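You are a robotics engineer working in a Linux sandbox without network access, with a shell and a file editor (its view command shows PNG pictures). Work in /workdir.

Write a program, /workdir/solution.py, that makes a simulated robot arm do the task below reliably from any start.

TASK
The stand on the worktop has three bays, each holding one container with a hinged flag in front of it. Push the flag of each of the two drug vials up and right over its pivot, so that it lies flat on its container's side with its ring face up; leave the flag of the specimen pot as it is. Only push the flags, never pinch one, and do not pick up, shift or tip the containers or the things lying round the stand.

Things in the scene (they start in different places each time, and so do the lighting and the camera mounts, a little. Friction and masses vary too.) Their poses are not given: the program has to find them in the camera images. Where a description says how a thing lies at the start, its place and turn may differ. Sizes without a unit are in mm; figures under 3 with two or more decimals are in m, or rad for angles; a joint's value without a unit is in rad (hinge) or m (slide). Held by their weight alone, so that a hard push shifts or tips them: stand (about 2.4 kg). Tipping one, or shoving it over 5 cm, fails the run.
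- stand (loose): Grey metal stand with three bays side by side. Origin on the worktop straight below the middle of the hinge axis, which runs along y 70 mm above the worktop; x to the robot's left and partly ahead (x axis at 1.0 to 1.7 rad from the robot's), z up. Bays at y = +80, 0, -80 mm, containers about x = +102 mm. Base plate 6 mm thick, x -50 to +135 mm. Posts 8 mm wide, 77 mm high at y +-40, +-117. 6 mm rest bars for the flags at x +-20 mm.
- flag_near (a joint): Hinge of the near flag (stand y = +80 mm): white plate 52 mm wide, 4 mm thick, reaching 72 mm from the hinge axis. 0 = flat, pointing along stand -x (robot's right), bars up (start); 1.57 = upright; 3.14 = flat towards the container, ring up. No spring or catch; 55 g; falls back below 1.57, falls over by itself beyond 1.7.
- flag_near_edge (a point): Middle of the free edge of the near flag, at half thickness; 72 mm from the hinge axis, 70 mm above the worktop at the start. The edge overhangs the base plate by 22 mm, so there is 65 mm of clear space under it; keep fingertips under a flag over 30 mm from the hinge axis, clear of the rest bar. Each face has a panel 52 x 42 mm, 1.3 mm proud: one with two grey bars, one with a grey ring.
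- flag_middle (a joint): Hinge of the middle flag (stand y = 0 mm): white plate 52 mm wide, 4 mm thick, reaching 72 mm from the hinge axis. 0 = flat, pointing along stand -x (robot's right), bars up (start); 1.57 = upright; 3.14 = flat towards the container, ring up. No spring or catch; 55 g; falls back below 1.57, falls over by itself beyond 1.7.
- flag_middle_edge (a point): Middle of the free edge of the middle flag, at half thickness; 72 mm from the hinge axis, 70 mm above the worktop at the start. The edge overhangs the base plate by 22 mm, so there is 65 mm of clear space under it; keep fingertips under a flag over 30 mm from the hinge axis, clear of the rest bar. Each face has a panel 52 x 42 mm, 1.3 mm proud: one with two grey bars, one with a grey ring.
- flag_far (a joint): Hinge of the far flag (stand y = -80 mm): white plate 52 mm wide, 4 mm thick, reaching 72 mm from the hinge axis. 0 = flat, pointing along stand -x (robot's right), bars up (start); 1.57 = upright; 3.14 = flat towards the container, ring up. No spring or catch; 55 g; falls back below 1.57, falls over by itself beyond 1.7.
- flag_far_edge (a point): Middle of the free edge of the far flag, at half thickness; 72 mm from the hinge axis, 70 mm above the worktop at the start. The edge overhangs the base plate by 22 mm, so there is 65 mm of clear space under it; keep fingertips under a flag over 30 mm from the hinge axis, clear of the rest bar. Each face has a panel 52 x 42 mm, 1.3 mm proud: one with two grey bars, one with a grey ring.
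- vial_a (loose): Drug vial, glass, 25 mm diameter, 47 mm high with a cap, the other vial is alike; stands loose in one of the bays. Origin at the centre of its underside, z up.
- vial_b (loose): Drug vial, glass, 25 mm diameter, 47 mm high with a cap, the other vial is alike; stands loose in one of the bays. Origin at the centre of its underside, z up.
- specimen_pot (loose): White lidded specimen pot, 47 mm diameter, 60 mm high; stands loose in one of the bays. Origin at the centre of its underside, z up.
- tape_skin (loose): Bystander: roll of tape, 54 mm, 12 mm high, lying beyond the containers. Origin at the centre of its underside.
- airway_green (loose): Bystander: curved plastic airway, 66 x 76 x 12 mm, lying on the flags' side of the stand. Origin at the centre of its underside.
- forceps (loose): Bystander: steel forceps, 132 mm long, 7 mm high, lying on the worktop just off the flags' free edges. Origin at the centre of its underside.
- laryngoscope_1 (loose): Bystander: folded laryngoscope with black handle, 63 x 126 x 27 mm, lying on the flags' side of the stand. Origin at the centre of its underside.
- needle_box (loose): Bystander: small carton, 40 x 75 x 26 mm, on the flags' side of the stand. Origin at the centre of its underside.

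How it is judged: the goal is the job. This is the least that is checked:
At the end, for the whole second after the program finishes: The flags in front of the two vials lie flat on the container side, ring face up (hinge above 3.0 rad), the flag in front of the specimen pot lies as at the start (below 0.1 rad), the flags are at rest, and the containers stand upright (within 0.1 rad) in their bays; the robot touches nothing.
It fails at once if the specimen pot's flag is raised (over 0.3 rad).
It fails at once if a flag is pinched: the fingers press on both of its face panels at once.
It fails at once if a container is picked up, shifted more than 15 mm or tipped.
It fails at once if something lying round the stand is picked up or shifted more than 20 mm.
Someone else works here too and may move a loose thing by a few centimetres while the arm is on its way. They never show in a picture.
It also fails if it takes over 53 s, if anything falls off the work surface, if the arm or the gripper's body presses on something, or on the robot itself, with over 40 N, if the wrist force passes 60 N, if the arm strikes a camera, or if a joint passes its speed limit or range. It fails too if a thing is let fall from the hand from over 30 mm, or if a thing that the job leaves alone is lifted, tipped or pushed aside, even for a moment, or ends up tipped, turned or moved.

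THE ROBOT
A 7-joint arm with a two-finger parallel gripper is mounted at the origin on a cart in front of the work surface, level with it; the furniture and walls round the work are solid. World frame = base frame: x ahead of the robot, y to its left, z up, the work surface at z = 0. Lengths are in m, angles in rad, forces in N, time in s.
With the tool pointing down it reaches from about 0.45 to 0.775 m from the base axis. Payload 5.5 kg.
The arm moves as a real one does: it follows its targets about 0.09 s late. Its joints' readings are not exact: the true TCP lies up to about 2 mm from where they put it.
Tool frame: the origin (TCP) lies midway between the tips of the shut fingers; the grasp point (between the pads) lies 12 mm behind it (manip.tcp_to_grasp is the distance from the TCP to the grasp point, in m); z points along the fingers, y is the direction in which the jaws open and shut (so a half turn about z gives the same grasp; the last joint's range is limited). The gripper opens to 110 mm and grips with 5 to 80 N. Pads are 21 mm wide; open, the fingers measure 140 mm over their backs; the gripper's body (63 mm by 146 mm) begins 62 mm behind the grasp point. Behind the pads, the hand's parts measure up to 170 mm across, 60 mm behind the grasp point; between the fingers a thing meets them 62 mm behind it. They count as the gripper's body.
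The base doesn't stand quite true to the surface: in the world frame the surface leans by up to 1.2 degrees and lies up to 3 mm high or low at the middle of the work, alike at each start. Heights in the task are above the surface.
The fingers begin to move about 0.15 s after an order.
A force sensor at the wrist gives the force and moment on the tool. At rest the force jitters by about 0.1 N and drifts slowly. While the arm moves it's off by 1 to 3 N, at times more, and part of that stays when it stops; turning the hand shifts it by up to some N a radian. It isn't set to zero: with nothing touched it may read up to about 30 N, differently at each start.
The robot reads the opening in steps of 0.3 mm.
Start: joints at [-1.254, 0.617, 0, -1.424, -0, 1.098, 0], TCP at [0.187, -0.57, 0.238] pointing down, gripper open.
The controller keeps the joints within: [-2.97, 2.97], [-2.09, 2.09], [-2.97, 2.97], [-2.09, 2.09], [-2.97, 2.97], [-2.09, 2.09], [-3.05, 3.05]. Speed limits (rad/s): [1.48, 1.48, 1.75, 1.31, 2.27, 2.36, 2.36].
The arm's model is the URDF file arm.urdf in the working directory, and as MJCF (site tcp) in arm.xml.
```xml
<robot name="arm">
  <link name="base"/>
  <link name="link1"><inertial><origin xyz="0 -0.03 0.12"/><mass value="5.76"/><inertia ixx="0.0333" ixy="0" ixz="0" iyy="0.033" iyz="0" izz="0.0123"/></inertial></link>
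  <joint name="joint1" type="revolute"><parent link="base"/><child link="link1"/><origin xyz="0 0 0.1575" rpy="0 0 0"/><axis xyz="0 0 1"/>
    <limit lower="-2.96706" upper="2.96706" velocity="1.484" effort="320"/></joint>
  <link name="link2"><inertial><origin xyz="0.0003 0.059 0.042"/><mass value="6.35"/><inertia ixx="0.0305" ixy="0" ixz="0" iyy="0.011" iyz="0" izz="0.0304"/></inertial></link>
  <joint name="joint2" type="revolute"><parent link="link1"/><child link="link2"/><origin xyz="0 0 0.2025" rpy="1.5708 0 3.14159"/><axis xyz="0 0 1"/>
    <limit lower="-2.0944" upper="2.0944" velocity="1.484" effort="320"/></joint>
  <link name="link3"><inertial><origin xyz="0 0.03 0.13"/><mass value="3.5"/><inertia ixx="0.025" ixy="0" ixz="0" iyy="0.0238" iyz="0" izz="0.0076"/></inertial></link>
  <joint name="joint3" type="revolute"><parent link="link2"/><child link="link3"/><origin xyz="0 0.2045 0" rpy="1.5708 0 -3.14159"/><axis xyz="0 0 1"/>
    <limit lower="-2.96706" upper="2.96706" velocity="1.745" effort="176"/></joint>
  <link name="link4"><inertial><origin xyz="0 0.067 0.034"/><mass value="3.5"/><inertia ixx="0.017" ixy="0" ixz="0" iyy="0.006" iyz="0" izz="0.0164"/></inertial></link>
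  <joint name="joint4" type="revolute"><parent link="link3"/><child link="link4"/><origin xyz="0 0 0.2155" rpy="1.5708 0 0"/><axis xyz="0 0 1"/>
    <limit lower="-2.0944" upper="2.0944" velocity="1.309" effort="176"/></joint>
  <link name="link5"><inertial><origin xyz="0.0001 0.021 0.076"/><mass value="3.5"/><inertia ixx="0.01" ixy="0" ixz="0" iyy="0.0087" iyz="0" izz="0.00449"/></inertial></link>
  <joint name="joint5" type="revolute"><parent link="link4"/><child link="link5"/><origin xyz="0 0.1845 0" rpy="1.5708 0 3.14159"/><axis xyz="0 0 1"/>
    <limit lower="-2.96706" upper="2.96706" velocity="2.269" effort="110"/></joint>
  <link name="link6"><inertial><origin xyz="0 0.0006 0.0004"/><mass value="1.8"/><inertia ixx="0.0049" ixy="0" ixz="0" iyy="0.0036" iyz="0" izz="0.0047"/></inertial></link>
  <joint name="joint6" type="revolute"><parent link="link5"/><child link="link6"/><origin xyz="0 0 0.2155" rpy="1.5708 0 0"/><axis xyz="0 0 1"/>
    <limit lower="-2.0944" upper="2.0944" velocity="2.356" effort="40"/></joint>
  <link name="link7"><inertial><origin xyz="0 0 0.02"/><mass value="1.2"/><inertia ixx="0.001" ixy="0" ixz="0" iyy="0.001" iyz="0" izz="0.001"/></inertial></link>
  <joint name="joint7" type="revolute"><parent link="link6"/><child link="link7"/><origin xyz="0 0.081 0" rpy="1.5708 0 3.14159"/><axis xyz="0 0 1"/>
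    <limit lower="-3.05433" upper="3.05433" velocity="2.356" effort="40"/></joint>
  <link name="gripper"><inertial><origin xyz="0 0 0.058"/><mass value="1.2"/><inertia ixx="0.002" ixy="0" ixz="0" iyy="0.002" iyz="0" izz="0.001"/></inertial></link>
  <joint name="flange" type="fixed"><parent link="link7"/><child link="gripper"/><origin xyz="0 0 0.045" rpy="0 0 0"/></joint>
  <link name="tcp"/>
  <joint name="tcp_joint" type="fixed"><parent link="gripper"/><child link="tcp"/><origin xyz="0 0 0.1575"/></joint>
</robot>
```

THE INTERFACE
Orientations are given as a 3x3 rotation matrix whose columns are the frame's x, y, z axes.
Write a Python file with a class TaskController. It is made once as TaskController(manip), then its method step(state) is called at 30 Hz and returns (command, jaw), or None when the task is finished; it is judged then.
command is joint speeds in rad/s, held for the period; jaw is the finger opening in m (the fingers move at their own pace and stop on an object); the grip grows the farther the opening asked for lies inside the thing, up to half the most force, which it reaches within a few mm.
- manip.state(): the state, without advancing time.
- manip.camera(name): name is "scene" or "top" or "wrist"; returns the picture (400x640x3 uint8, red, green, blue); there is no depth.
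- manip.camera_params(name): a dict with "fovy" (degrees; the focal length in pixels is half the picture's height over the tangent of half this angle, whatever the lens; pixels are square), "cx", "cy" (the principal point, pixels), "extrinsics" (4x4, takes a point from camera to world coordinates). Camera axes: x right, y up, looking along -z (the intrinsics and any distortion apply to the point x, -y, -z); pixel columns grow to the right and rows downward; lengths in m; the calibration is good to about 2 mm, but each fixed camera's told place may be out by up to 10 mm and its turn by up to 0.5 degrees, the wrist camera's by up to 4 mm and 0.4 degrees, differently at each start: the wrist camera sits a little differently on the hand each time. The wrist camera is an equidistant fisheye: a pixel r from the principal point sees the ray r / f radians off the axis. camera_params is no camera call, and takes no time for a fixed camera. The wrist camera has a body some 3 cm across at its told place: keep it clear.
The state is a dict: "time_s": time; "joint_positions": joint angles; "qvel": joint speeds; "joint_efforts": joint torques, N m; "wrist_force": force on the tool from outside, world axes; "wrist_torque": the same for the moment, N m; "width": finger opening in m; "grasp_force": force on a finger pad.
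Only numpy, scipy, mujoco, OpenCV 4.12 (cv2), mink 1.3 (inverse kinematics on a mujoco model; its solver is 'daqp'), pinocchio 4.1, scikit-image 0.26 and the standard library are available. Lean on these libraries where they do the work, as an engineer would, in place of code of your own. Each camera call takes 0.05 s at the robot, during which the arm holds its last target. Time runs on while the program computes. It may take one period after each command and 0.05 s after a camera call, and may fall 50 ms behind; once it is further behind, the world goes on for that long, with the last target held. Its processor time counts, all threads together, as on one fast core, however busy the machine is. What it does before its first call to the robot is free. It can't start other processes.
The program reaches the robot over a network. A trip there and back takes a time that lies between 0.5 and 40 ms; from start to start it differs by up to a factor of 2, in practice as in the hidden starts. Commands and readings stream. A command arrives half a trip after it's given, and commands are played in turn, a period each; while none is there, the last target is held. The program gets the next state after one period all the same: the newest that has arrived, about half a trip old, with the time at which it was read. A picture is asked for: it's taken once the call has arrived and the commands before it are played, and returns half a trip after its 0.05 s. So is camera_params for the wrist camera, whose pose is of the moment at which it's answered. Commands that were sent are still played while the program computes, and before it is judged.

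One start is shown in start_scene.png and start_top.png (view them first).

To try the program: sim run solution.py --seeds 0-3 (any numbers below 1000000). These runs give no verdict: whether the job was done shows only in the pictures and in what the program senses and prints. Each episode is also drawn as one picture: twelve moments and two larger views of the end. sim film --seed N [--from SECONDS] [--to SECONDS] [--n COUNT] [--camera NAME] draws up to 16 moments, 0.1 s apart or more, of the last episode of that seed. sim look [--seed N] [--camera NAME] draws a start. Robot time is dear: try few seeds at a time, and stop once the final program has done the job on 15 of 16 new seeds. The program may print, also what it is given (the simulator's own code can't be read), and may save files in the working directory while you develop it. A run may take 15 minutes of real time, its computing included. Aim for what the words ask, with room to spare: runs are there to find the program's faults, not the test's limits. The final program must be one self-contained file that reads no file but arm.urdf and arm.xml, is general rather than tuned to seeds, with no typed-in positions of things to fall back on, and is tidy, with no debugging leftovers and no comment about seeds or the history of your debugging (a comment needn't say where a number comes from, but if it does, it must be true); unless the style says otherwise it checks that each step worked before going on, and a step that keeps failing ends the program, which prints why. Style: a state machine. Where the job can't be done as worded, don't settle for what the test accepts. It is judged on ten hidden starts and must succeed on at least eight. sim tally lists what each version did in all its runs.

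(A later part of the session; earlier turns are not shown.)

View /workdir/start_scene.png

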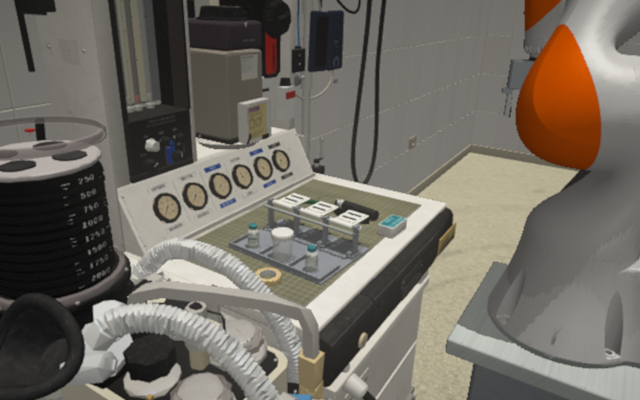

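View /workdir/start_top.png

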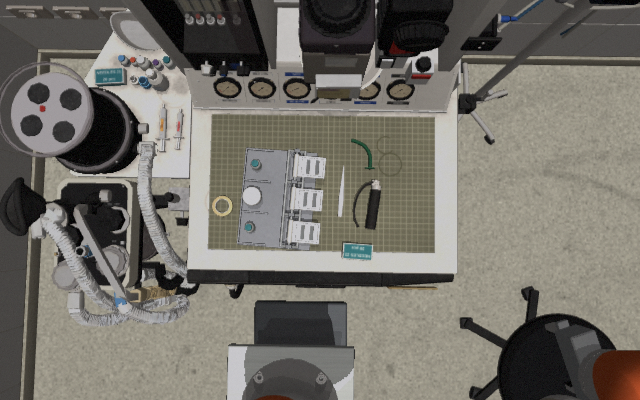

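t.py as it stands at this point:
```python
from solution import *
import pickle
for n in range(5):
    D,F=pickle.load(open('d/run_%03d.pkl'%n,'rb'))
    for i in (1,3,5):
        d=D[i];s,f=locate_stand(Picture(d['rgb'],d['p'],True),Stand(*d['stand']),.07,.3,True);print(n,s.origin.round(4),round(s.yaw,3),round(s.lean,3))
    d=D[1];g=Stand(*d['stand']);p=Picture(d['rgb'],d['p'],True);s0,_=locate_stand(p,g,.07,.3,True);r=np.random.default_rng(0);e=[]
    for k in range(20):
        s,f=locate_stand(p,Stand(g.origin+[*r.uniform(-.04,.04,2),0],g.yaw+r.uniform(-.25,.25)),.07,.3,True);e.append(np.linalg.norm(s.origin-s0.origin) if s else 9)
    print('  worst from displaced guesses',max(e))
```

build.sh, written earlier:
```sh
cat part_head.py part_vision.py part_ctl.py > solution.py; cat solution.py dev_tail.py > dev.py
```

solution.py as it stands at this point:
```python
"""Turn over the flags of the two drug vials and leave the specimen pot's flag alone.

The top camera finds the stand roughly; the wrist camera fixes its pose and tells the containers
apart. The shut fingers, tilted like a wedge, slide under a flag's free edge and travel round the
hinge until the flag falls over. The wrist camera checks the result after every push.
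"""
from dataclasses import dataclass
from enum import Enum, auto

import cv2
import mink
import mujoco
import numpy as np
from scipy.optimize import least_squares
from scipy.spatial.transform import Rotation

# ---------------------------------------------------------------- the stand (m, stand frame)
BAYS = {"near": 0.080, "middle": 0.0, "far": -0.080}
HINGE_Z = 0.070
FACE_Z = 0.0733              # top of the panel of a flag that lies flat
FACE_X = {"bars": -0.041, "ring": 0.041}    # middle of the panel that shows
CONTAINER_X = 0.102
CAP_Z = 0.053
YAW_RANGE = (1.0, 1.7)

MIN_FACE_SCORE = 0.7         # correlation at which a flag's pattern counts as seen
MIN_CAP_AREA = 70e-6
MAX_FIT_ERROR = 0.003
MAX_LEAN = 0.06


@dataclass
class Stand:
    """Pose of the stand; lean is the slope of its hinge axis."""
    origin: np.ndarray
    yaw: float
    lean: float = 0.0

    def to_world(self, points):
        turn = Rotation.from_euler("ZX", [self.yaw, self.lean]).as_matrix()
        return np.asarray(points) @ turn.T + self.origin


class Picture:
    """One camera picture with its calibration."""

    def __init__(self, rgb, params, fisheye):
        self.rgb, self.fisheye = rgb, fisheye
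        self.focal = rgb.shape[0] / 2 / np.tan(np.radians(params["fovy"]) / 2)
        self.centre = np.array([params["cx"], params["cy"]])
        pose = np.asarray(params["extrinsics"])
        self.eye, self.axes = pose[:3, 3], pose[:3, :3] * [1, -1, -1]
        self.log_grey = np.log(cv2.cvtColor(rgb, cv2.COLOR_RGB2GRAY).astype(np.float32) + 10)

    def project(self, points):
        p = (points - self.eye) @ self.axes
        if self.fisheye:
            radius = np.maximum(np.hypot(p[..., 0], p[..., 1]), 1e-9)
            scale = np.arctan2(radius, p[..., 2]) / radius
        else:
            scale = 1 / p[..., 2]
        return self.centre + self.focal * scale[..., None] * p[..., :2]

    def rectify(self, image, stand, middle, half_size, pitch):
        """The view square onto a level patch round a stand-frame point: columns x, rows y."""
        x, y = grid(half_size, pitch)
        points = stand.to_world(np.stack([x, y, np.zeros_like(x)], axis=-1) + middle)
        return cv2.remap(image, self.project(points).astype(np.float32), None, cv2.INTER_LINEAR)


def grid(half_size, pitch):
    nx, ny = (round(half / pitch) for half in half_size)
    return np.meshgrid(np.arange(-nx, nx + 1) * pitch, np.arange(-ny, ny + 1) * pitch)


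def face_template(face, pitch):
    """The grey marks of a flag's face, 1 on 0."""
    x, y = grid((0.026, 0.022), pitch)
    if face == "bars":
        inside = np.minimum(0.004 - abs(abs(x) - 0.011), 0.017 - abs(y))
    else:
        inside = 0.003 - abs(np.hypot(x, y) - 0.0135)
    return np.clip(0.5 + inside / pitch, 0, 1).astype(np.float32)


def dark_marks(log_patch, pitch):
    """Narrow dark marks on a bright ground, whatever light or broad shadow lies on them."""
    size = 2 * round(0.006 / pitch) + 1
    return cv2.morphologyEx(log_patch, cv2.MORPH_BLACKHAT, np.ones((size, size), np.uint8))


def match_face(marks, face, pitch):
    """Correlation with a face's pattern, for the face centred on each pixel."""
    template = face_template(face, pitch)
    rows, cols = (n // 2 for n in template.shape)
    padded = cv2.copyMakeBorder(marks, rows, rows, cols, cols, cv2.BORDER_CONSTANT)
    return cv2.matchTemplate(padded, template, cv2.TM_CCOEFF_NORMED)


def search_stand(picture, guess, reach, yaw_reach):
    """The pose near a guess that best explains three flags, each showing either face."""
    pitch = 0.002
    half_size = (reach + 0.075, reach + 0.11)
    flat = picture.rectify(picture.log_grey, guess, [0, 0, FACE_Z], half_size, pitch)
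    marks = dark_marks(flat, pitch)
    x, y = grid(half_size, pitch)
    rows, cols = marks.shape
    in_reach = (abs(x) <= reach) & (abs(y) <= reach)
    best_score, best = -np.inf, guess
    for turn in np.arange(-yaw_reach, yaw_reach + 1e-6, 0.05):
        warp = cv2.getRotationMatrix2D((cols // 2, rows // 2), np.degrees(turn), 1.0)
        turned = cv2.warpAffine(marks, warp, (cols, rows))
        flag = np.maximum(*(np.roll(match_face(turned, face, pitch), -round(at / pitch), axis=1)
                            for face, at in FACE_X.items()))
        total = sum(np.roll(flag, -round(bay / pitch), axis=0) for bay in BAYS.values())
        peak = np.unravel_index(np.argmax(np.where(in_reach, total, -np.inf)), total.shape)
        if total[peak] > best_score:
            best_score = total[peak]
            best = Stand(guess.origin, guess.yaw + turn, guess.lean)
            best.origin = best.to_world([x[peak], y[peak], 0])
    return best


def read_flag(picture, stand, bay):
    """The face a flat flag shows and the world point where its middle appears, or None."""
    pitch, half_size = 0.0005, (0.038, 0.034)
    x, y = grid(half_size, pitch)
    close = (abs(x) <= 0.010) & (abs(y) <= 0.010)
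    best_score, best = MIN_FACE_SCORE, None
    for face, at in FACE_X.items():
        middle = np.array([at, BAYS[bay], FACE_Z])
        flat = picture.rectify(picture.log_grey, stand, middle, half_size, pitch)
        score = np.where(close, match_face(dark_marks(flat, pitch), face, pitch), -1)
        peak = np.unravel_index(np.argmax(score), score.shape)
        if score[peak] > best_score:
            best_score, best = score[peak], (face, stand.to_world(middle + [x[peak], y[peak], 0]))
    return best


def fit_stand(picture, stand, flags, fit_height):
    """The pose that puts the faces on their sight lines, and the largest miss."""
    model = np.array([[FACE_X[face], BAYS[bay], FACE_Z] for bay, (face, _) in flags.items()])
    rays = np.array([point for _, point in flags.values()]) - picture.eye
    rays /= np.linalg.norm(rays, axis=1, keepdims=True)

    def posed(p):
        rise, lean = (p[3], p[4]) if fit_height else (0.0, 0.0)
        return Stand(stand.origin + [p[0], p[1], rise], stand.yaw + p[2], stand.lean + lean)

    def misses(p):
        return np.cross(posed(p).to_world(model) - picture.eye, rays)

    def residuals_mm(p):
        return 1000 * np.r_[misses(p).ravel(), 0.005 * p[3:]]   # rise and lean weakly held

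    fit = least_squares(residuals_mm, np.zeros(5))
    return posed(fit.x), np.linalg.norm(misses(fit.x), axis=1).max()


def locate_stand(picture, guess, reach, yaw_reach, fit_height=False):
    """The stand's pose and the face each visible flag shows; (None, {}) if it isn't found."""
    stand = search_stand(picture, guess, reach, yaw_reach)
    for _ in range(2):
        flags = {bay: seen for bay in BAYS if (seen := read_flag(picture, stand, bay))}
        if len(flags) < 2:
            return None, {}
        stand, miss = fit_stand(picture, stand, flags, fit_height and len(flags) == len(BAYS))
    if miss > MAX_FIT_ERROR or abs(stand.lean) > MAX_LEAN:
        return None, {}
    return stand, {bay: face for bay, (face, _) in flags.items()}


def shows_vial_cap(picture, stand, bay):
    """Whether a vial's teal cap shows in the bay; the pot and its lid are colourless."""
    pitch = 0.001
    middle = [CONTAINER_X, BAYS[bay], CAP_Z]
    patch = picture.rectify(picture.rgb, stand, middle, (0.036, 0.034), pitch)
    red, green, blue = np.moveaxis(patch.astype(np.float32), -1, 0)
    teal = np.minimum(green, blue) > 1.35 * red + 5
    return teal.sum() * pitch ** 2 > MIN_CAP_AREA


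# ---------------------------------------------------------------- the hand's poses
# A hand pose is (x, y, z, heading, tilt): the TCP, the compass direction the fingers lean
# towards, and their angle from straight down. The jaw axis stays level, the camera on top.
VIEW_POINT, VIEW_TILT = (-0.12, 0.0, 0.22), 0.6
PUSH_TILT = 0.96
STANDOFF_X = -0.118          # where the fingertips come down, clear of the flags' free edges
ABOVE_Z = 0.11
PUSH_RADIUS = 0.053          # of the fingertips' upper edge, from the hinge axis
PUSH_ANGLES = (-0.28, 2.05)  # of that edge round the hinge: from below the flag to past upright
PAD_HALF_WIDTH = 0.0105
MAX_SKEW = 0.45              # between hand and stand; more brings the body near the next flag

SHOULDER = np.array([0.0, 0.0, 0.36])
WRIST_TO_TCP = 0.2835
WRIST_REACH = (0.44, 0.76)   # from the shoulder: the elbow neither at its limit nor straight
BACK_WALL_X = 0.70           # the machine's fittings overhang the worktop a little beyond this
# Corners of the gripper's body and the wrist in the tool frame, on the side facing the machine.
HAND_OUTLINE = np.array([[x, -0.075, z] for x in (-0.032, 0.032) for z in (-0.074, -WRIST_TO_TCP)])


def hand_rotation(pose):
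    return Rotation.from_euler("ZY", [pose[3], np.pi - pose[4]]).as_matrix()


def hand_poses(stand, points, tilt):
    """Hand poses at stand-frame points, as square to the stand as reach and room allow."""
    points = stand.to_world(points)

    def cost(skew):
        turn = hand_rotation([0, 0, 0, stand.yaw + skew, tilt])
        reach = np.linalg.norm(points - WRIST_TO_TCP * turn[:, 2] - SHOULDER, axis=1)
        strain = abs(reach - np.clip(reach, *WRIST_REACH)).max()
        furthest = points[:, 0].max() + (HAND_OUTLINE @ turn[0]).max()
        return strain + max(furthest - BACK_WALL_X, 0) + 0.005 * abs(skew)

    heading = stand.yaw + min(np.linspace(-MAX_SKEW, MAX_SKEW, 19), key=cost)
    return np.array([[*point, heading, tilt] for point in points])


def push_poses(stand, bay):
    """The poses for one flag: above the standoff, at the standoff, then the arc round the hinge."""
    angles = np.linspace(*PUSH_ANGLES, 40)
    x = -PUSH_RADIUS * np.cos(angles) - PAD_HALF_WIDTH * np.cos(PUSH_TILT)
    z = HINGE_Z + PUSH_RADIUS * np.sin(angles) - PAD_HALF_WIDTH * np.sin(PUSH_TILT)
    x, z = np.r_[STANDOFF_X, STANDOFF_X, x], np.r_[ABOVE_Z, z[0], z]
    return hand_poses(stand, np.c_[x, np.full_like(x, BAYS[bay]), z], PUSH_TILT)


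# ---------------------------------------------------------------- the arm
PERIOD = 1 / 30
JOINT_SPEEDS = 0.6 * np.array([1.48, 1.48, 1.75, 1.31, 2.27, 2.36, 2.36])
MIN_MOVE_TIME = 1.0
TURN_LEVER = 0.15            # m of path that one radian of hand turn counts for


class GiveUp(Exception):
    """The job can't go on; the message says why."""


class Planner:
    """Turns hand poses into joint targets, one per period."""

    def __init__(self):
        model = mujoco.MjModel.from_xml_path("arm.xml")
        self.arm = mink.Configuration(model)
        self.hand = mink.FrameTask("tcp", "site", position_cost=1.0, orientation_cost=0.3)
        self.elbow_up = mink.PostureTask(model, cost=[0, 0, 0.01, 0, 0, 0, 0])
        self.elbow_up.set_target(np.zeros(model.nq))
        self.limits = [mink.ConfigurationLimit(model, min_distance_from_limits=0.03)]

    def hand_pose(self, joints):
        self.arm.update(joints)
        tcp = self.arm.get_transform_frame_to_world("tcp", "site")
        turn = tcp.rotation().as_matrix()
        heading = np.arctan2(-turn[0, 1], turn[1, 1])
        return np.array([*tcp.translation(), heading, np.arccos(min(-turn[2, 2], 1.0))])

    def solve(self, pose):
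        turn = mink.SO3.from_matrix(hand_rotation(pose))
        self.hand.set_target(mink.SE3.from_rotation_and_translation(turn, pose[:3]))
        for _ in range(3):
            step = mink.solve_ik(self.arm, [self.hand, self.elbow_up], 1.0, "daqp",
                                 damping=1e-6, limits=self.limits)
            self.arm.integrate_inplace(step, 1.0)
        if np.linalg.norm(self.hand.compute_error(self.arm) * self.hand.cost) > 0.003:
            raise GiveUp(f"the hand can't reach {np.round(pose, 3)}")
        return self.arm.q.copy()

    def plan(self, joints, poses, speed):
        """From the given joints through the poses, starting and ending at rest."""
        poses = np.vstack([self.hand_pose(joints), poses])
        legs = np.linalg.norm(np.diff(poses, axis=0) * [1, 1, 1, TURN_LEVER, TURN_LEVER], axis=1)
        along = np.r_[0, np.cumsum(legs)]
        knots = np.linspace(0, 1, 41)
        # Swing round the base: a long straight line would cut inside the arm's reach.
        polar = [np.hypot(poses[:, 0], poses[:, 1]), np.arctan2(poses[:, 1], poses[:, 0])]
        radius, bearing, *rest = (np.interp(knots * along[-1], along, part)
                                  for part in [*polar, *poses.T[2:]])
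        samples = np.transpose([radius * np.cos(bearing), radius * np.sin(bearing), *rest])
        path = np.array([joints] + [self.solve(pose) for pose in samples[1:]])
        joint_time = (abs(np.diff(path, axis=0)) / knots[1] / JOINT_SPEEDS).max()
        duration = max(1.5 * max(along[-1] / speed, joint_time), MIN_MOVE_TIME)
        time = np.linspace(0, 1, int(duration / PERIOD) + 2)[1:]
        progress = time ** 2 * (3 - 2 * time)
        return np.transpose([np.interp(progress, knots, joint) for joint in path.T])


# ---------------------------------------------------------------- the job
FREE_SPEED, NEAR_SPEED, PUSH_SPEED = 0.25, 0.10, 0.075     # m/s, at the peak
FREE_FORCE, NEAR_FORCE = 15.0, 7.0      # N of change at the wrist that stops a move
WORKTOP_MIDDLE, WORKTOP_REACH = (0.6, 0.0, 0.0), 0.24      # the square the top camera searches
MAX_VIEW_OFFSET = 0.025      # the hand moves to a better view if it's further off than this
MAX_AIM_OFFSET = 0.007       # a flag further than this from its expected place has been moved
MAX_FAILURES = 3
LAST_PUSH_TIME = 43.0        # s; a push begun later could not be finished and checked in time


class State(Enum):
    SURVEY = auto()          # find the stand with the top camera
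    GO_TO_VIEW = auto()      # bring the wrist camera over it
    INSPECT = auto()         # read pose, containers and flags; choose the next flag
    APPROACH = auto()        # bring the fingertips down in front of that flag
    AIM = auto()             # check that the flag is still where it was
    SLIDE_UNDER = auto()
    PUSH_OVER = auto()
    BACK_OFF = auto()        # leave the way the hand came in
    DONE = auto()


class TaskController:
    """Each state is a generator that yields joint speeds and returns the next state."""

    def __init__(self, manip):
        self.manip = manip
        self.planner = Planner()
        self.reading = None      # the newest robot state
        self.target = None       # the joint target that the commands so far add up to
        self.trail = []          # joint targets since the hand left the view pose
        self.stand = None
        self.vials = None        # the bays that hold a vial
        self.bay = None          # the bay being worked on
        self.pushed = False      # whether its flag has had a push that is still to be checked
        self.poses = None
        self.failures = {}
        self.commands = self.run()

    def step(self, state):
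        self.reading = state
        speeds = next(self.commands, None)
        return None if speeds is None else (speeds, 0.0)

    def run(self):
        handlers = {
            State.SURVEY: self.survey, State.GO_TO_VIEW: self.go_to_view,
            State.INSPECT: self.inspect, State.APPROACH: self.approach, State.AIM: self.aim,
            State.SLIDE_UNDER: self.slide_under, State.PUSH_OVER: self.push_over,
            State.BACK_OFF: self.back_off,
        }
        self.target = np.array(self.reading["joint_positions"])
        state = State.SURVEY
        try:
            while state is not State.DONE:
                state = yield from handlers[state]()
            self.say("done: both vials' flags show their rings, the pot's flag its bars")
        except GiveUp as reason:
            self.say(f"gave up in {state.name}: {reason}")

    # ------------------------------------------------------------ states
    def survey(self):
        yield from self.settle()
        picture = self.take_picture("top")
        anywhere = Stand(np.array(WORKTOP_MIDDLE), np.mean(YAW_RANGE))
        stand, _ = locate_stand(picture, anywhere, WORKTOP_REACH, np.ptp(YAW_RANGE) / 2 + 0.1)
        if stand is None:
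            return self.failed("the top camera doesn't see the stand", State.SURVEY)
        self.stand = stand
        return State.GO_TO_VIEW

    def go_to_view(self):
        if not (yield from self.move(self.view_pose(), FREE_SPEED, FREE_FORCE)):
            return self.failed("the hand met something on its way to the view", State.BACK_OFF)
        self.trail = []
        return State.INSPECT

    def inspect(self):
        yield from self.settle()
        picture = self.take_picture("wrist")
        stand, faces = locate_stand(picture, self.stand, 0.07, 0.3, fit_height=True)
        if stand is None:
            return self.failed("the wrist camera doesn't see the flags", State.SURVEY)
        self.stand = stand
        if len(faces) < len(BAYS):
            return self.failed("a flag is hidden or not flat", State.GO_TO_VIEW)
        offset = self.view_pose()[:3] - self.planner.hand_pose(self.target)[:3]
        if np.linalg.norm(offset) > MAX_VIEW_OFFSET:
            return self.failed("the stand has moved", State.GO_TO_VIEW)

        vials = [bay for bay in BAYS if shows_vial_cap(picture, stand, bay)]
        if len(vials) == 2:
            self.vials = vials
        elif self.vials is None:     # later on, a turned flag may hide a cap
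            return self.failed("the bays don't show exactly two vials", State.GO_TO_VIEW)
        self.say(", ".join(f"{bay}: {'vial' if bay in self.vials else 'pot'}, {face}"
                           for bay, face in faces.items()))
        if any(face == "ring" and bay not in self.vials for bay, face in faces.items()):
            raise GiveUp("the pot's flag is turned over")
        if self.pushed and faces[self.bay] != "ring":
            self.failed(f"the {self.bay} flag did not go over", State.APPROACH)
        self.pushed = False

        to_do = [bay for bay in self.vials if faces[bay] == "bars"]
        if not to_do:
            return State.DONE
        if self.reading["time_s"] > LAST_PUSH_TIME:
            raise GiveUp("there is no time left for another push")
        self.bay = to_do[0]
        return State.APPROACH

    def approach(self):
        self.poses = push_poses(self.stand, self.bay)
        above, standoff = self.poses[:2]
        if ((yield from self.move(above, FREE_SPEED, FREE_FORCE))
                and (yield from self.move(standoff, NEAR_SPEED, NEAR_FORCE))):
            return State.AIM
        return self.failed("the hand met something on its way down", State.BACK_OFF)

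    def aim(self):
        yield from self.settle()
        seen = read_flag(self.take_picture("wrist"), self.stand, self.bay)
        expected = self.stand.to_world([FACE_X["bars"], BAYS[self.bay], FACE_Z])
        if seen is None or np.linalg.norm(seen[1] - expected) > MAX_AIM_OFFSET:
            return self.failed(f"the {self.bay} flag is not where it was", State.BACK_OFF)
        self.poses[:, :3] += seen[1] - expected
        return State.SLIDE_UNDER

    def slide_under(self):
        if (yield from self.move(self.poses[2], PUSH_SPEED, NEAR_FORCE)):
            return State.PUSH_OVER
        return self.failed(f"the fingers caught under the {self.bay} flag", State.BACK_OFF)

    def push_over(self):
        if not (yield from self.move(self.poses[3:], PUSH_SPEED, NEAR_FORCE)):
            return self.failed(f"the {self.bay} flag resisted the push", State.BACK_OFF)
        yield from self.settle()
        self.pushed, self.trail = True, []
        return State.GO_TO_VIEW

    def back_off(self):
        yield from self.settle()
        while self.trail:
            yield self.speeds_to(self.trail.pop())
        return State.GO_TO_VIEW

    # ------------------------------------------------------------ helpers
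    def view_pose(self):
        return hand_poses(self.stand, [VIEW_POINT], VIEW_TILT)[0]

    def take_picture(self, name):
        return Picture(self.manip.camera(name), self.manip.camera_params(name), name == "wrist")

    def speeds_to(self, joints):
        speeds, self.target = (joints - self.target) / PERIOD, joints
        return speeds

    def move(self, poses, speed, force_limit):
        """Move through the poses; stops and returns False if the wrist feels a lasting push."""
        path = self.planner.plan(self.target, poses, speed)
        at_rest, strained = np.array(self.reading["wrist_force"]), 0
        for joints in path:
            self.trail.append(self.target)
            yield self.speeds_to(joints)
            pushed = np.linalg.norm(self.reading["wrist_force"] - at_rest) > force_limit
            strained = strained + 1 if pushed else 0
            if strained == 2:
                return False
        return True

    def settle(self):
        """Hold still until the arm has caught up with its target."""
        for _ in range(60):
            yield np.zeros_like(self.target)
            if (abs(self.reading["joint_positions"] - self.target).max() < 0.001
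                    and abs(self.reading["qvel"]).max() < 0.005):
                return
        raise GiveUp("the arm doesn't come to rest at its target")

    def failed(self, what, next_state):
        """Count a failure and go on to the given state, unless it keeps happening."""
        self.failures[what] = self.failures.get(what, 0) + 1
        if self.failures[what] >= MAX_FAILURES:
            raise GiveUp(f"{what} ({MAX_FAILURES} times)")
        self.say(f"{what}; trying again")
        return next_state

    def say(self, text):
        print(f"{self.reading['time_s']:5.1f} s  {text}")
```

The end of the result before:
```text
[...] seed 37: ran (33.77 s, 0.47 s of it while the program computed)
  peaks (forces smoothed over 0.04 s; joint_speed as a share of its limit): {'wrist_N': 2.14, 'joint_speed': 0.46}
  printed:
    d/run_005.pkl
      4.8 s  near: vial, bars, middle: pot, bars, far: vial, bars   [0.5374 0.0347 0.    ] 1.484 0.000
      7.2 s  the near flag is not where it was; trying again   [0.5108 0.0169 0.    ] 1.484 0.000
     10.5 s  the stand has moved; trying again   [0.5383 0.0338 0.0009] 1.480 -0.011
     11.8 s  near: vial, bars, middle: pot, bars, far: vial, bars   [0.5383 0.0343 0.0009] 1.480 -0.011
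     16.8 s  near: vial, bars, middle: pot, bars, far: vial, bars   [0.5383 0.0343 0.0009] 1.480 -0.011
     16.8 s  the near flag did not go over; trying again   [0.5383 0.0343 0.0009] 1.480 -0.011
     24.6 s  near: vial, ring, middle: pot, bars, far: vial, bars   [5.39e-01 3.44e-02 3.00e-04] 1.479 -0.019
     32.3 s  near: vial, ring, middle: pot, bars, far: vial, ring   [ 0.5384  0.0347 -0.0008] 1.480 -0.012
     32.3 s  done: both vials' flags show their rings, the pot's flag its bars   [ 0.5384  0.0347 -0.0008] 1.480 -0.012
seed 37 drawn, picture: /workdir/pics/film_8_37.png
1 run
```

```bash
cd /workdir; python3 - <<'E'
s=open('part_vision.py').read()
old=s[s.index("        score = np.where(close"):s.index("    return best\n\n\ndef fit_stand")]
s=s.replace(old,"""        score = match_face(dark_marks(flat, pitch), face, pitch)
        row, col = np.unravel_index(np.argmax(np.where(close, score, -1)), score.shape)
        if score[row, col] > best_score:
            offset = [x[row, col] + pitch * peak_shift(*score[row, col - 1:col + 2]),
                      y[row, col] + pitch * peak_shift(*score[row - 1:row + 2, col]), 0]
            best_score, best = score[row, col], (face, stand.to_world(middle + offset))
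""")
s=s.replace("def read_flag(",'''def peak_shift(before, at, after):
    """Where a parabola through three scores peaks, in samples from the middle one."""
    return np.clip((after - before) / (2 * max(2 * at - before - after, 1e-9)), -0.5, 0.5)


def read_flag(''')
open('part_vision.py','w').write(s)
E
sh build.sh; python3 t.py; cat solution.py | awk 'length>100'
```

```text
0 [ 0.5546 -0.1069  0.0051] 1.006 -0.01
0 [ 0.5549 -0.1072  0.0047] 1.005 -0.016
0 [ 0.5548 -0.107   0.0044] 1.005 -0.014
  worst from displaced guesses 9.739069793148204e-06
1 [ 0.5559 -0.1587  0.0036] 1.657 -0.016
1 [ 0.556  -0.1587  0.003 ] 1.658 -0.018
1 [ 0.5551 -0.1585  0.0017] 1.659 -0.007
  worst from displaced guesses 7.561996905464193e-06
2 [0.5484 0.027  0.0031] 1.659 -0.0
2 [0.5496 0.0272 0.002 ] 1.656 -0.017
2 [0.5486 0.0273 0.0009] 1.662 -0.0
  worst from displaced guesses 1.3300098343305352e-05
3 [0.5339 0.0242 0.0055] 1.114 -0.012
3 [0.5343 0.024  0.0051] 1.113 -0.018
3 [0.5338 0.0243 0.0045] 1.117 -0.007
  worst from displaced guesses 1.2426840951052354e-05
4 [ 0.5681 -0.0944  0.0042] 1.45 -0.014
4 [ 0.5686 -0.0945  0.0038] 1.449 -0.022
4 [ 0.5682 -0.0942  0.003 ] 1.45 -0.015
  worst from displaced guesses 6.731106735543708e-06
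```

```bash
cd /workdir; sim run solution.py --seeds 500-507
```

```text
seed 500: ran (21.65 s, 0.31 s of it while the program computed)
  peaks (forces smoothed over 0.04 s; joint_speed as a share of its limit): {'wrist_N': 1.89, 'joint_speed': 0.46}
  printed:
      4.4 s  near: vial, bars, middle: pot, bars, far: vial, bars
     12.2 s  near: vial, ring, middle: pot, bars, far: vial, bars
     20.1 s  near: vial, ring, middle: pot, bars, far: vial, ring
     20.1 s  done: both vials' flags show their rings, the pot's flag its bars
seed 501: ran (21.18 s, 0.28 s of it while the program computed)
  peaks (forces smoothed over 0.04 s; joint_speed as a share of its limit): {'wrist_N': 1.75, 'joint_speed': 0.51}
  printed:
      4.1 s  near: vial, bars, middle: vial, bars, far: pot, bars
     12.0 s  near: vial, ring, middle: vial, bars, far: pot, bars
     19.7 s  near: vial, ring, middle: vial, ring, far: pot, bars
     19.7 s  done: both vials' flags show their rings, the pot's flag its bars
seed 502: ran (21.44 s, 0.29 s of it while the program computed)
  peaks (forces smoothed over 0.04 s; joint_speed as a share of its limit): {'wrist_N': 1.86, 'joint_speed': 0.46}
  printed:
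      4.4 s  near: vial, bars, middle: pot, bars, far: vial, bars
     12.2 s  near: vial, ring, middle: pot, bars, far: vial, bars
     20.0 s  near: vial, ring, middle: pot, bars, far: vial, ring
     20.0 s  done: both vials' flags show their rings, the pot's flag its bars
seed 503: ran (21.41 s, 0.32 s of it while the program computed)
  peaks (forces smoothed over 0.04 s; joint_speed as a share of its limit): {'wrist_N': 1.79, 'joint_speed': 0.44}
  printed:
      4.4 s  near: vial, bars, middle: vial, bars, far: pot, bars
     12.2 s  near: vial, ring, middle: vial, bars, far: pot, bars
     19.9 s  near: vial, ring, middle: vial, ring, far: pot, bars
     19.9 s  done: both vials' flags show their rings, the pot's flag its bars
seed 504: ran (21.08 s, 0.29 s of it while the program computed)
  peaks (forces smoothed over 0.04 s; joint_speed as a share of its limit): {'wrist_N': 1.89, 'joint_speed': 0.51}
  printed:
      4.1 s  near: vial, bars, middle: pot, bars, far: vial, bars
     11.8 s  near: vial, ring, middle: pot, bars, far: vial, bars
     19.6 s  near: vial, ring, middle: pot, bars, far: vial, ring
     19.6 s  done: both vials' flags show their rings, the pot's flag its bars
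seed 505: ran (22.33 s, 0.29 s of it while the program computed)
  peaks (forces smoothed over 0.04 s; joint_speed as a share of its limit): {'wrist_N': 1.73, 'joint_speed': 0.4}
  printed:
      5.1 s  near: pot, bars, middle: vial, bars, far: vial, bars
     12.8 s  near: pot, bars, middle: vial, ring, far: vial, bars
     20.8 s  near: pot, bars, middle: vial, ring, far: vial, ring
     20.8 s  done: both vials' flags show their rings, the pot's flag its bars
seed 506: ran (21.59 s, 0.25 s of it while the program computed)
  peaks (forces smoothed over 0.04 s; joint_speed as a share of its limit): {'wrist_N': 1.87, 'joint_speed': 0.46}
  printed:
      4.6 s  near: pot, bars, middle: vial, bars, far: vial, bars
     12.3 s  near: pot, bars, middle: vial, ring, far: vial, bars
     20.1 s  near: pot, bars, middle: vial, ring, far: vial, ring
     20.1 s  done: both vials' flags show their rings, the pot's flag its bars
seed 507: ran (21.22 s, 0.31 s of it while the program computed)
  peaks (forces smoothed over 0.04 s; joint_speed as a share of its limit): {'wrist_N': 1.82, 'joint_speed': 0.45}
  printed:
      4.3 s  near: vial, bars, middle: pot, bars, far: vial, bars
     12.0 s  near: vial, ring, middle: pot, bars, far: vial, bars
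     19.8 s  near: vial, ring, middle: pot, bars, far: vial, ring
     19.8 s  done: both vials' flags show their rings, the pot's flag its bars
seed 500 drawn, picture: /workdir/pics/film_16_500.png
seed 501 drawn, picture: /workdir/pics/film_16_501.png
seed 502 drawn, picture: /workdir/pics/film_16_502.png
seed 503 drawn, picture: /workdir/pics/film_16_503.png
seed 504 drawn, picture: /workdir/pics/film_16_504.png
seed 505 drawn, picture: /workdir/pics/film_16_505.png
seed 506 drawn, picture: /workdir/pics/film_16_506.png
seed 507 drawn, picture: /workdir/pics/film_16_507.png
8 run
```

```bash
cd /workdir; sim run solution.py --seeds 508-515 | grep -v drawn; cat > mont.py <<'E'
import cv2,glob,numpy as np,subprocess
for k,rng in enumerate((range(500,508),range(508,516))):
    T=[]
    for s in rng:
        f=cv2.imread(glob.glob(f'pics/film_*_{s}.png')[0])
        st=cv2.imread(subprocess.run(f'sim look --seed {s} --camera top',shell=True,capture_output=True,text=True).stdout.split()[1])
        a=cv2.resize(st[85:285,180:460],(420,300),interpolation=cv2.INTER_CUBIC)
        e=cv2.resize(f[675:,600:],None,fx=400/450,fy=400/450,interpolation=cv2.INTER_AREA);o=(640-e.shape[1])//2
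        b=cv2.resize(e[85:285,180-o:460-o],(420,300),interpolation=cv2.INTER_CUBIC)
        cv2.putText(a,str(s),(5,20),0,.7,(0,255,255),2);T.append(np.hstack([a,b]))
    cv2.imwrite(f'm{k}.png',np.vstack([np.hstack(T[i:i+2]) for i in range(0,8,2)]))
E
python3 mont.py
```

View /workdir/m0.png

View /workdir/m1.png

```text
seed 508: ran (21.27 s, 0.25 s of it while the program computed)
  peaks (forces smoothed over 0.04 s; joint_speed as a share of its limit): {'wrist_N': 1.89, 'joint_speed': 0.47}
  printed:
      4.4 s  near: pot, bars, middle: vial, bars, far: vial, bars
     12.1 s  near: pot, bars, middle: vial, ring, far: vial, bars
     19.9 s  near: pot, bars, middle: vial, ring, far: vial, ring
     19.9 s  done: both vials' flags show their rings, the pot's flag its bars
seed 509: ran (21.63 s, 0.29 s of it while the program computed)
  peaks (forces smoothed over 0.04 s; joint_speed as a share of its limit): {'wrist_N': 1.83, 'joint_speed': 0.45}
  printed:
      4.5 s  near: vial, bars, middle: vial, bars, far: pot, bars
     12.3 s  near: vial, ring, middle: vial, bars, far: pot, bars
     20.1 s  near: vial, ring, middle: vial, ring, far: pot, bars
     20.1 s  done: both vials' flags show their rings, the pot's flag its bars
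seed 510: ran (21.5 s, 0.26 s of it while the program computed)
  peaks (forces smoothed over 0.04 s; joint_speed as a share of its limit): {'wrist_N': 1.78, 'joint_speed': 0.44}
  printed:
      4.7 s  near: pot, bars, middle: vial, bars, far: vial, bars
     12.3 s  near: pot, bars, middle: vial, ring, far: vial, bars
     20.1 s  near: pot, bars, middle: vial, ring, far: vial, ring
     20.1 s  done: both vials' flags show their rings, the pot's flag its bars
seed 511: ran (8.23 s, 0.29 s of it while the program computed)
  peaks (forces smoothed over 0.04 s; joint_speed as a share of its limit): {'wrist_N': 0.55, 'joint_speed': 0.51}
  printed:
      4.2 s  the bays don't show exactly two vials; trying again
      5.5 s  the bays don't show exactly two vials; trying again
      6.7 s  gave up in INSPECT: the bays don't show exactly two vials (3 times)
seed 512: ran (21.55 s, 0.25 s of it while the program computed)
  peaks (forces smoothed over 0.04 s; joint_speed as a share of its limit): {'wrist_N': 1.85, 'joint_speed': 0.47}
  printed:
      4.5 s  near: vial, bars, middle: pot, bars, far: vial, bars
     12.3 s  near: vial, ring, middle: pot, bars, far: vial, bars
     20.1 s  near: vial, ring, middle: pot, bars, far: vial, ring
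     20.1 s  done: both vials' flags show their rings, the pot's flag its bars
seed 513: ran (21.3 s, 0.21 s of it while the program computed)
  peaks (forces smoothed over 0.04 s; joint_speed as a share of its limit): {'wrist_N': 1.87, 'joint_speed': 0.41}
  printed:
      4.5 s  near: vial, bars, middle: vial, bars, far: pot, bars
     12.2 s  near: vial, ring, middle: vial, bars, far: pot, bars
     19.9 s  near: vial, ring, middle: vial, ring, far: pot, bars
     19.9 s  done: both vials' flags show their rings, the pot's flag its bars
seed 514: ran (21.2 s, 0.26 s of it while the program computed)
  peaks (forces smoothed over 0.04 s; joint_speed as a share of its limit): {'wrist_N': 1.84, 'joint_speed': 0.47}
  printed:
      4.2 s  near: vial, bars, middle: vial, bars, far: pot, bars
     12.0 s  near: vial, ring, middle: vial, bars, far: pot, bars
     19.8 s  near: vial, ring, middle: vial, ring, far: pot, bars
     19.8 s  done: both vials' flags show their rings, the pot's flag its bars
seed 515: ran (21.32 s, 0.28 s of it while the program computed)
  peaks (forces smoothed over 0.04 s; joint_speed as a share of its limit): {'wrist_N': 1.95, 'joint_speed': 0.47}
  printed:
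      4.5 s  near: pot, bars, middle: vial, bars, far: vial, bars
     12.1 s  near: pot, bars, middle: vial, ring, far: vial, bars
     19.9 s  near: pot, bars, middle: vial, ring, far: vial, ring
     19.9 s  done: both vials' flags show their rings, the pot's flag its bars
8 run
```

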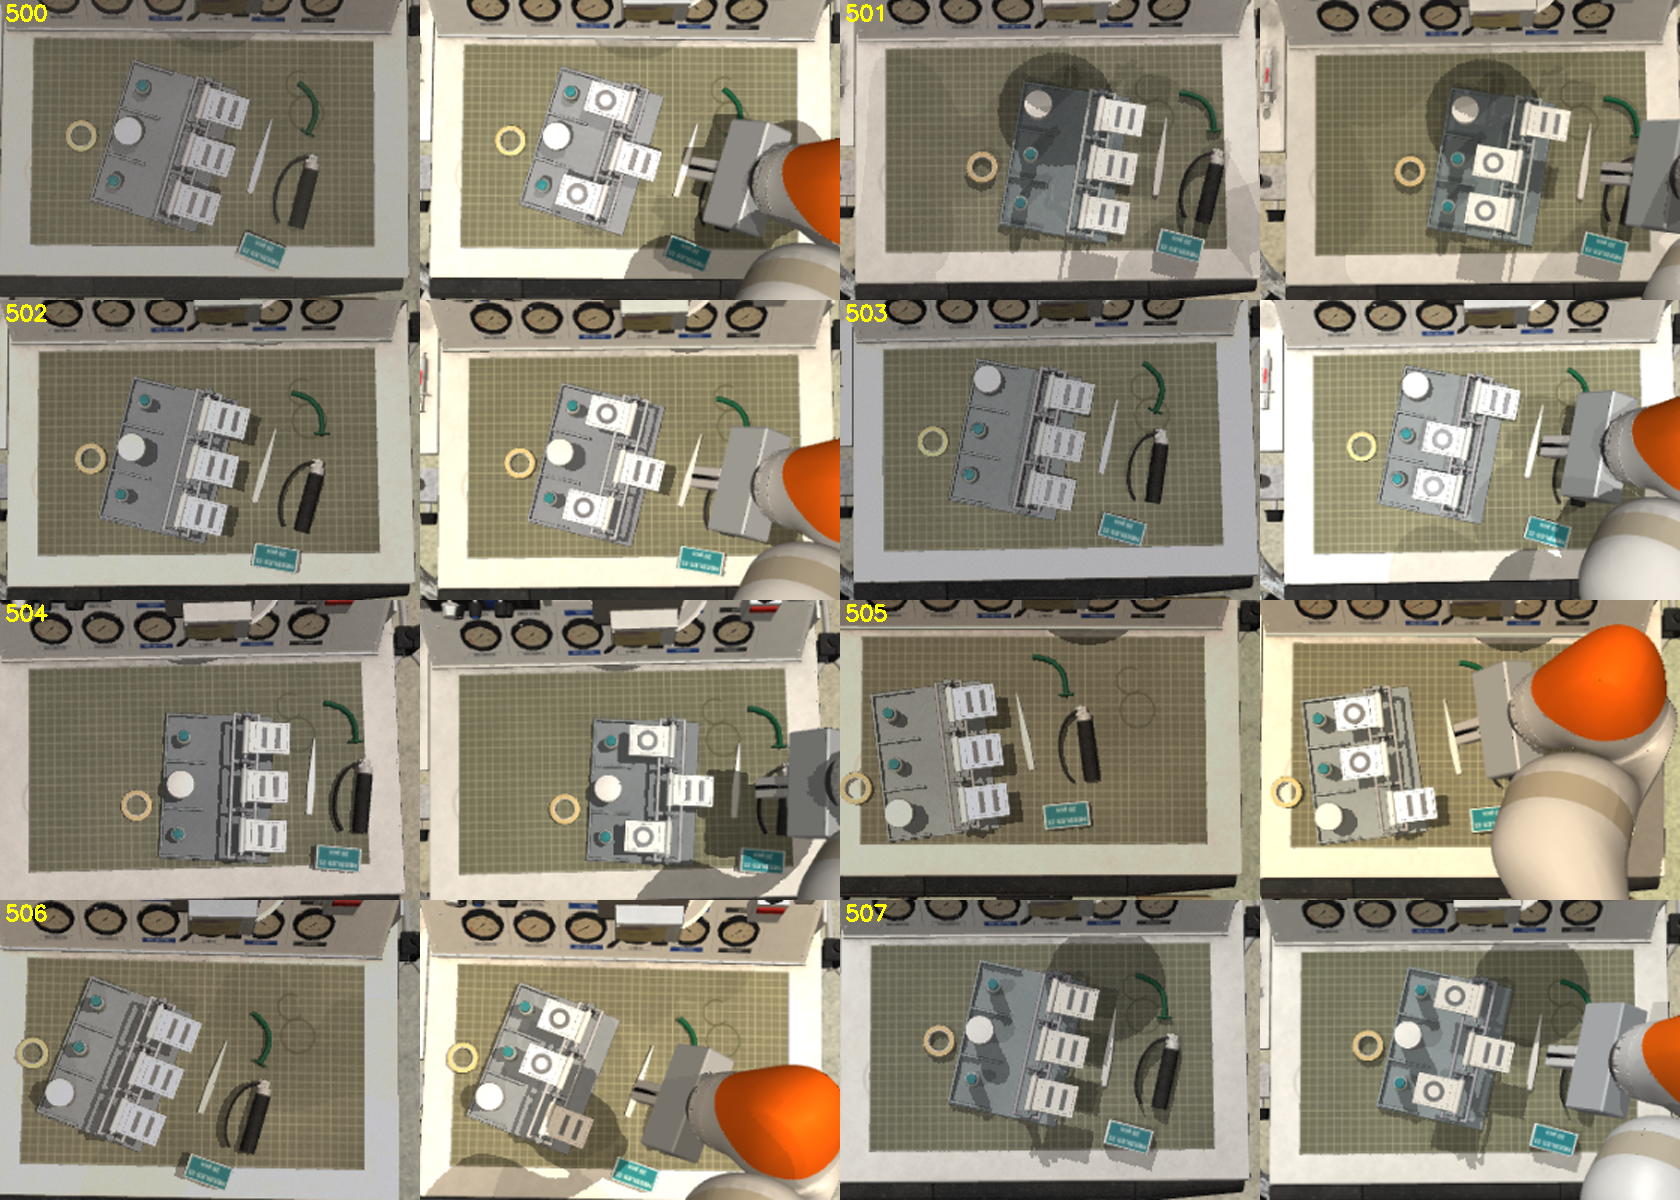

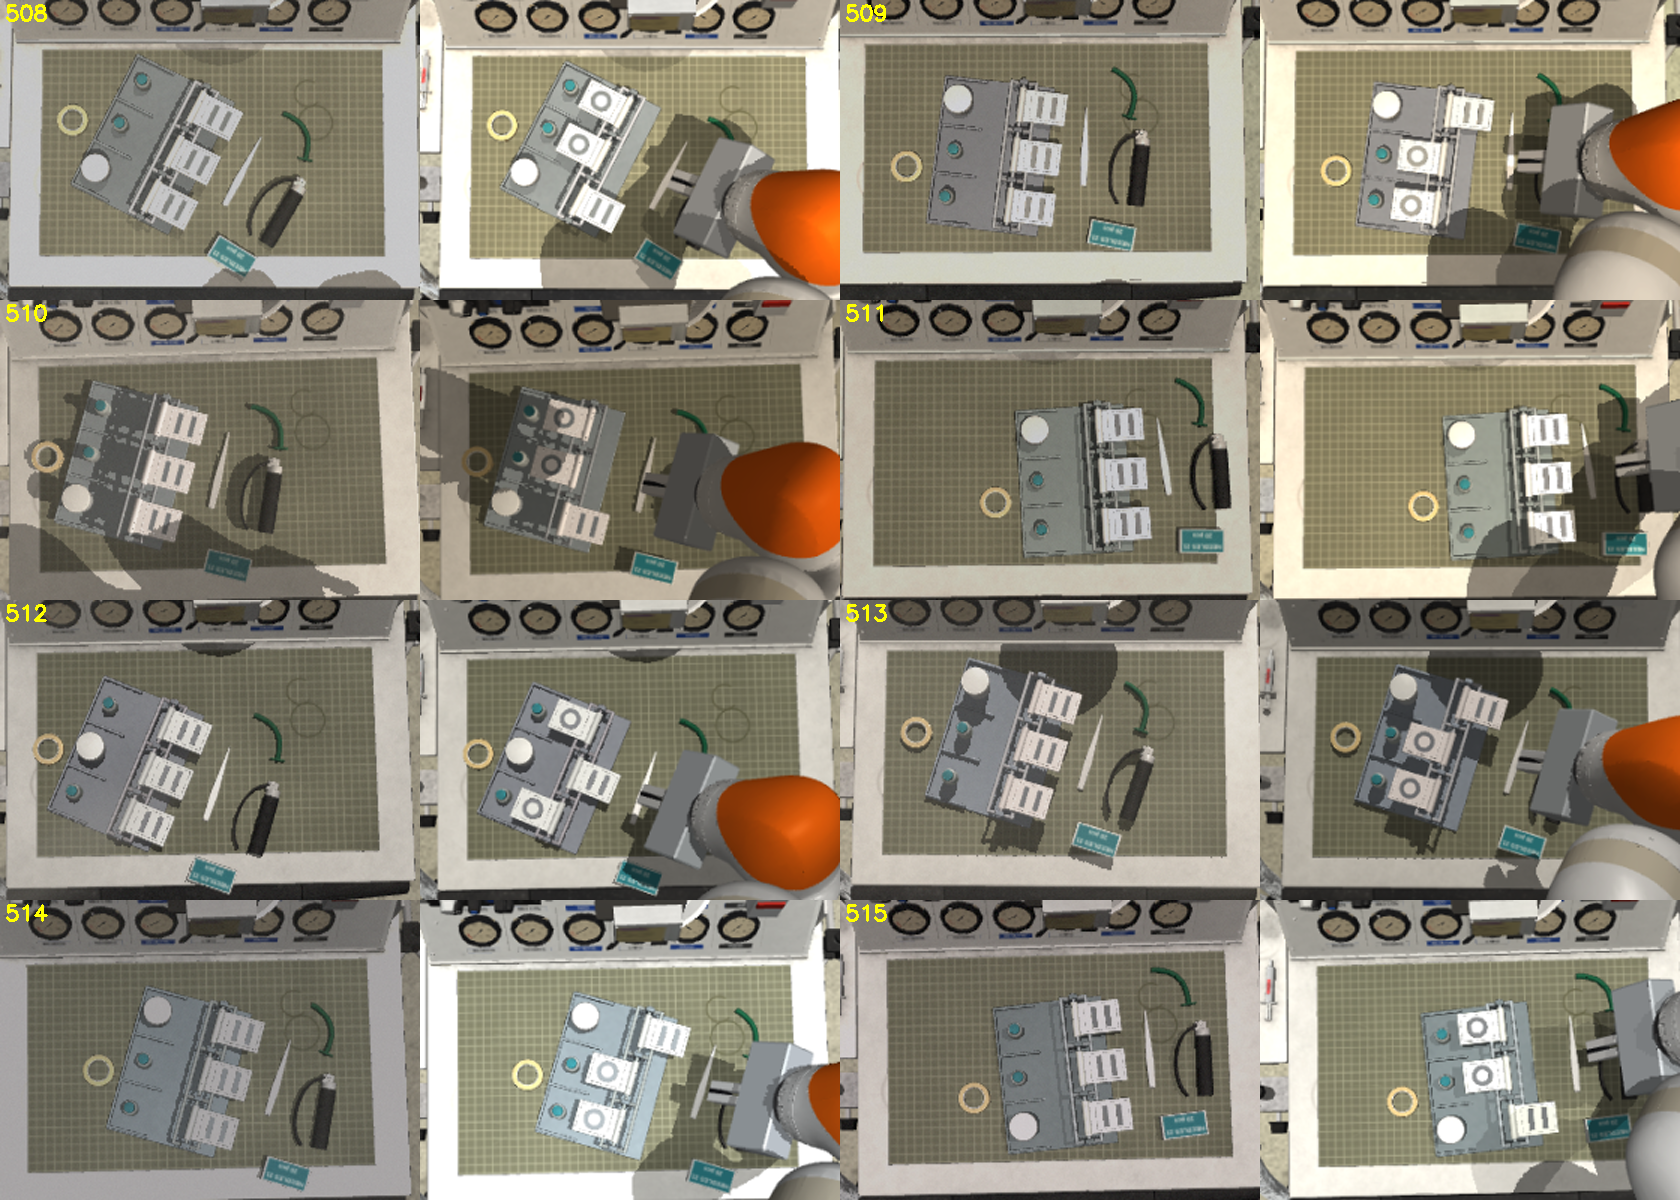

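```bash
cd /workdir; sim film --seed 511 --from 4.2 --to 4.3 --n 1 --camera wrist; cp pics/film_*_511.png f511.png
```

View /workdir/f511.png

```text
picture: /workdir/pics/part_1_511.png
```

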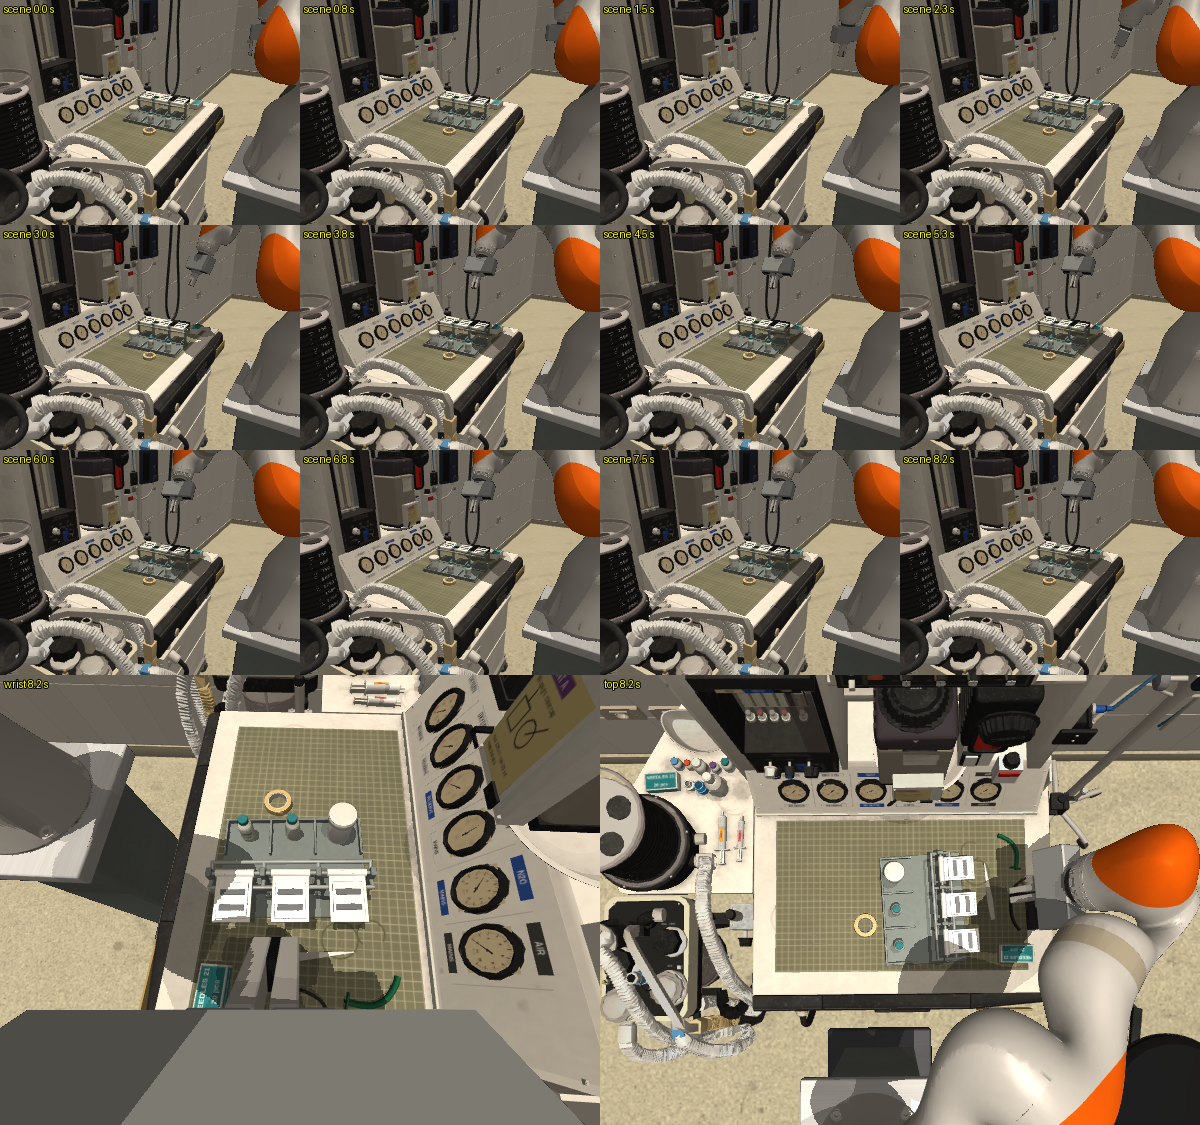

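```bash
cd /workdir; python3 - <<'E'
import subprocess,cv2,numpy as np
for s in (511,0,1,505,506,509):
    im=cv2.imread(subprocess.run(f'sim look --seed {s} --camera wrist',shell=True,capture_output=True,text=True).stdout.split()[1])[:,:,::-1].astype(float)
    g=im[380:395,200:440].mean((0,1));f=np.median(im[120:200,280:400].reshape(-1,3),0)
    print(s,'grey hand',g.round(),'r/b',round(g[0]/g[2],2),'floor',f,'r/b',round(f[0]/f[2],2))
E
sim tally; mkdir -p dev; mv part_*.py probe*.py dev.py dev_tail.py fault.py ana.py reach.py t.py mont.py build.sh m*.png f511.png d dev/; rm -rf __pycache__; ls; grep -n -i "seed\|debug\|pickle" solution.py; wc -l solution.py
```

```text
511 grey hand [62. 59. 58.] r/b 1.07 floor [160. 149. 126.] r/b 1.27
0 grey hand [64. 65. 66.] r/b 0.98 floor [140. 134. 117.] r/b 1.2
1 grey hand [71. 68. 65.] r/b 1.09 floor [159. 147. 121.] r/b 1.31
505 grey hand [57. 54. 50.] r/b 1.13 floor [156. 152. 123.] r/b 1.27
506 grey hand [93. 91. 87.] r/b 1.07 floor [147. 146. 133.] r/b 1.11
509 grey hand [52. 52. 50.] r/b 1.03 floor [158. 157. 132.] r/b 1.2
version 1, probe.py: 1 runs, on seeds 0; peak wrist force 0 N, highest fall 0 mm, largest shift of a thing to be left alone 0 mm
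version 2, probe2.py: 1 runs, on seeds 0; peak wrist force 2 N, highest fall 0 mm, largest shift of a thing to be left alone 0 mm
version 3, dev.py: 1 runs, on seeds 0; peak wrist force 4 N, highest fall 0 mm, largest shift of a thing to be left alone 0 mm
version 4, dev.py: 4 runs, on seeds 1,12,22,35; peak wrist force 4 N, highest fall 0 mm, largest shift of a thing to be left alone 0 mm
version 5, fault.py: 1 runs, on seeds 37; peak wrist force 2 N, highest fall 0 mm, largest shift of a thing to be left alone 0 mm
version 6, solution.py as it stands: 16 runs, on seeds 500-515; peak wrist force 2 N, highest fall 0 mm, largest shift of a thing to be left alone 0 mm
arm.urdf
arm.xml
dev
pics
solution.py
start_scene.png
start_top.png
485 solution.py
```

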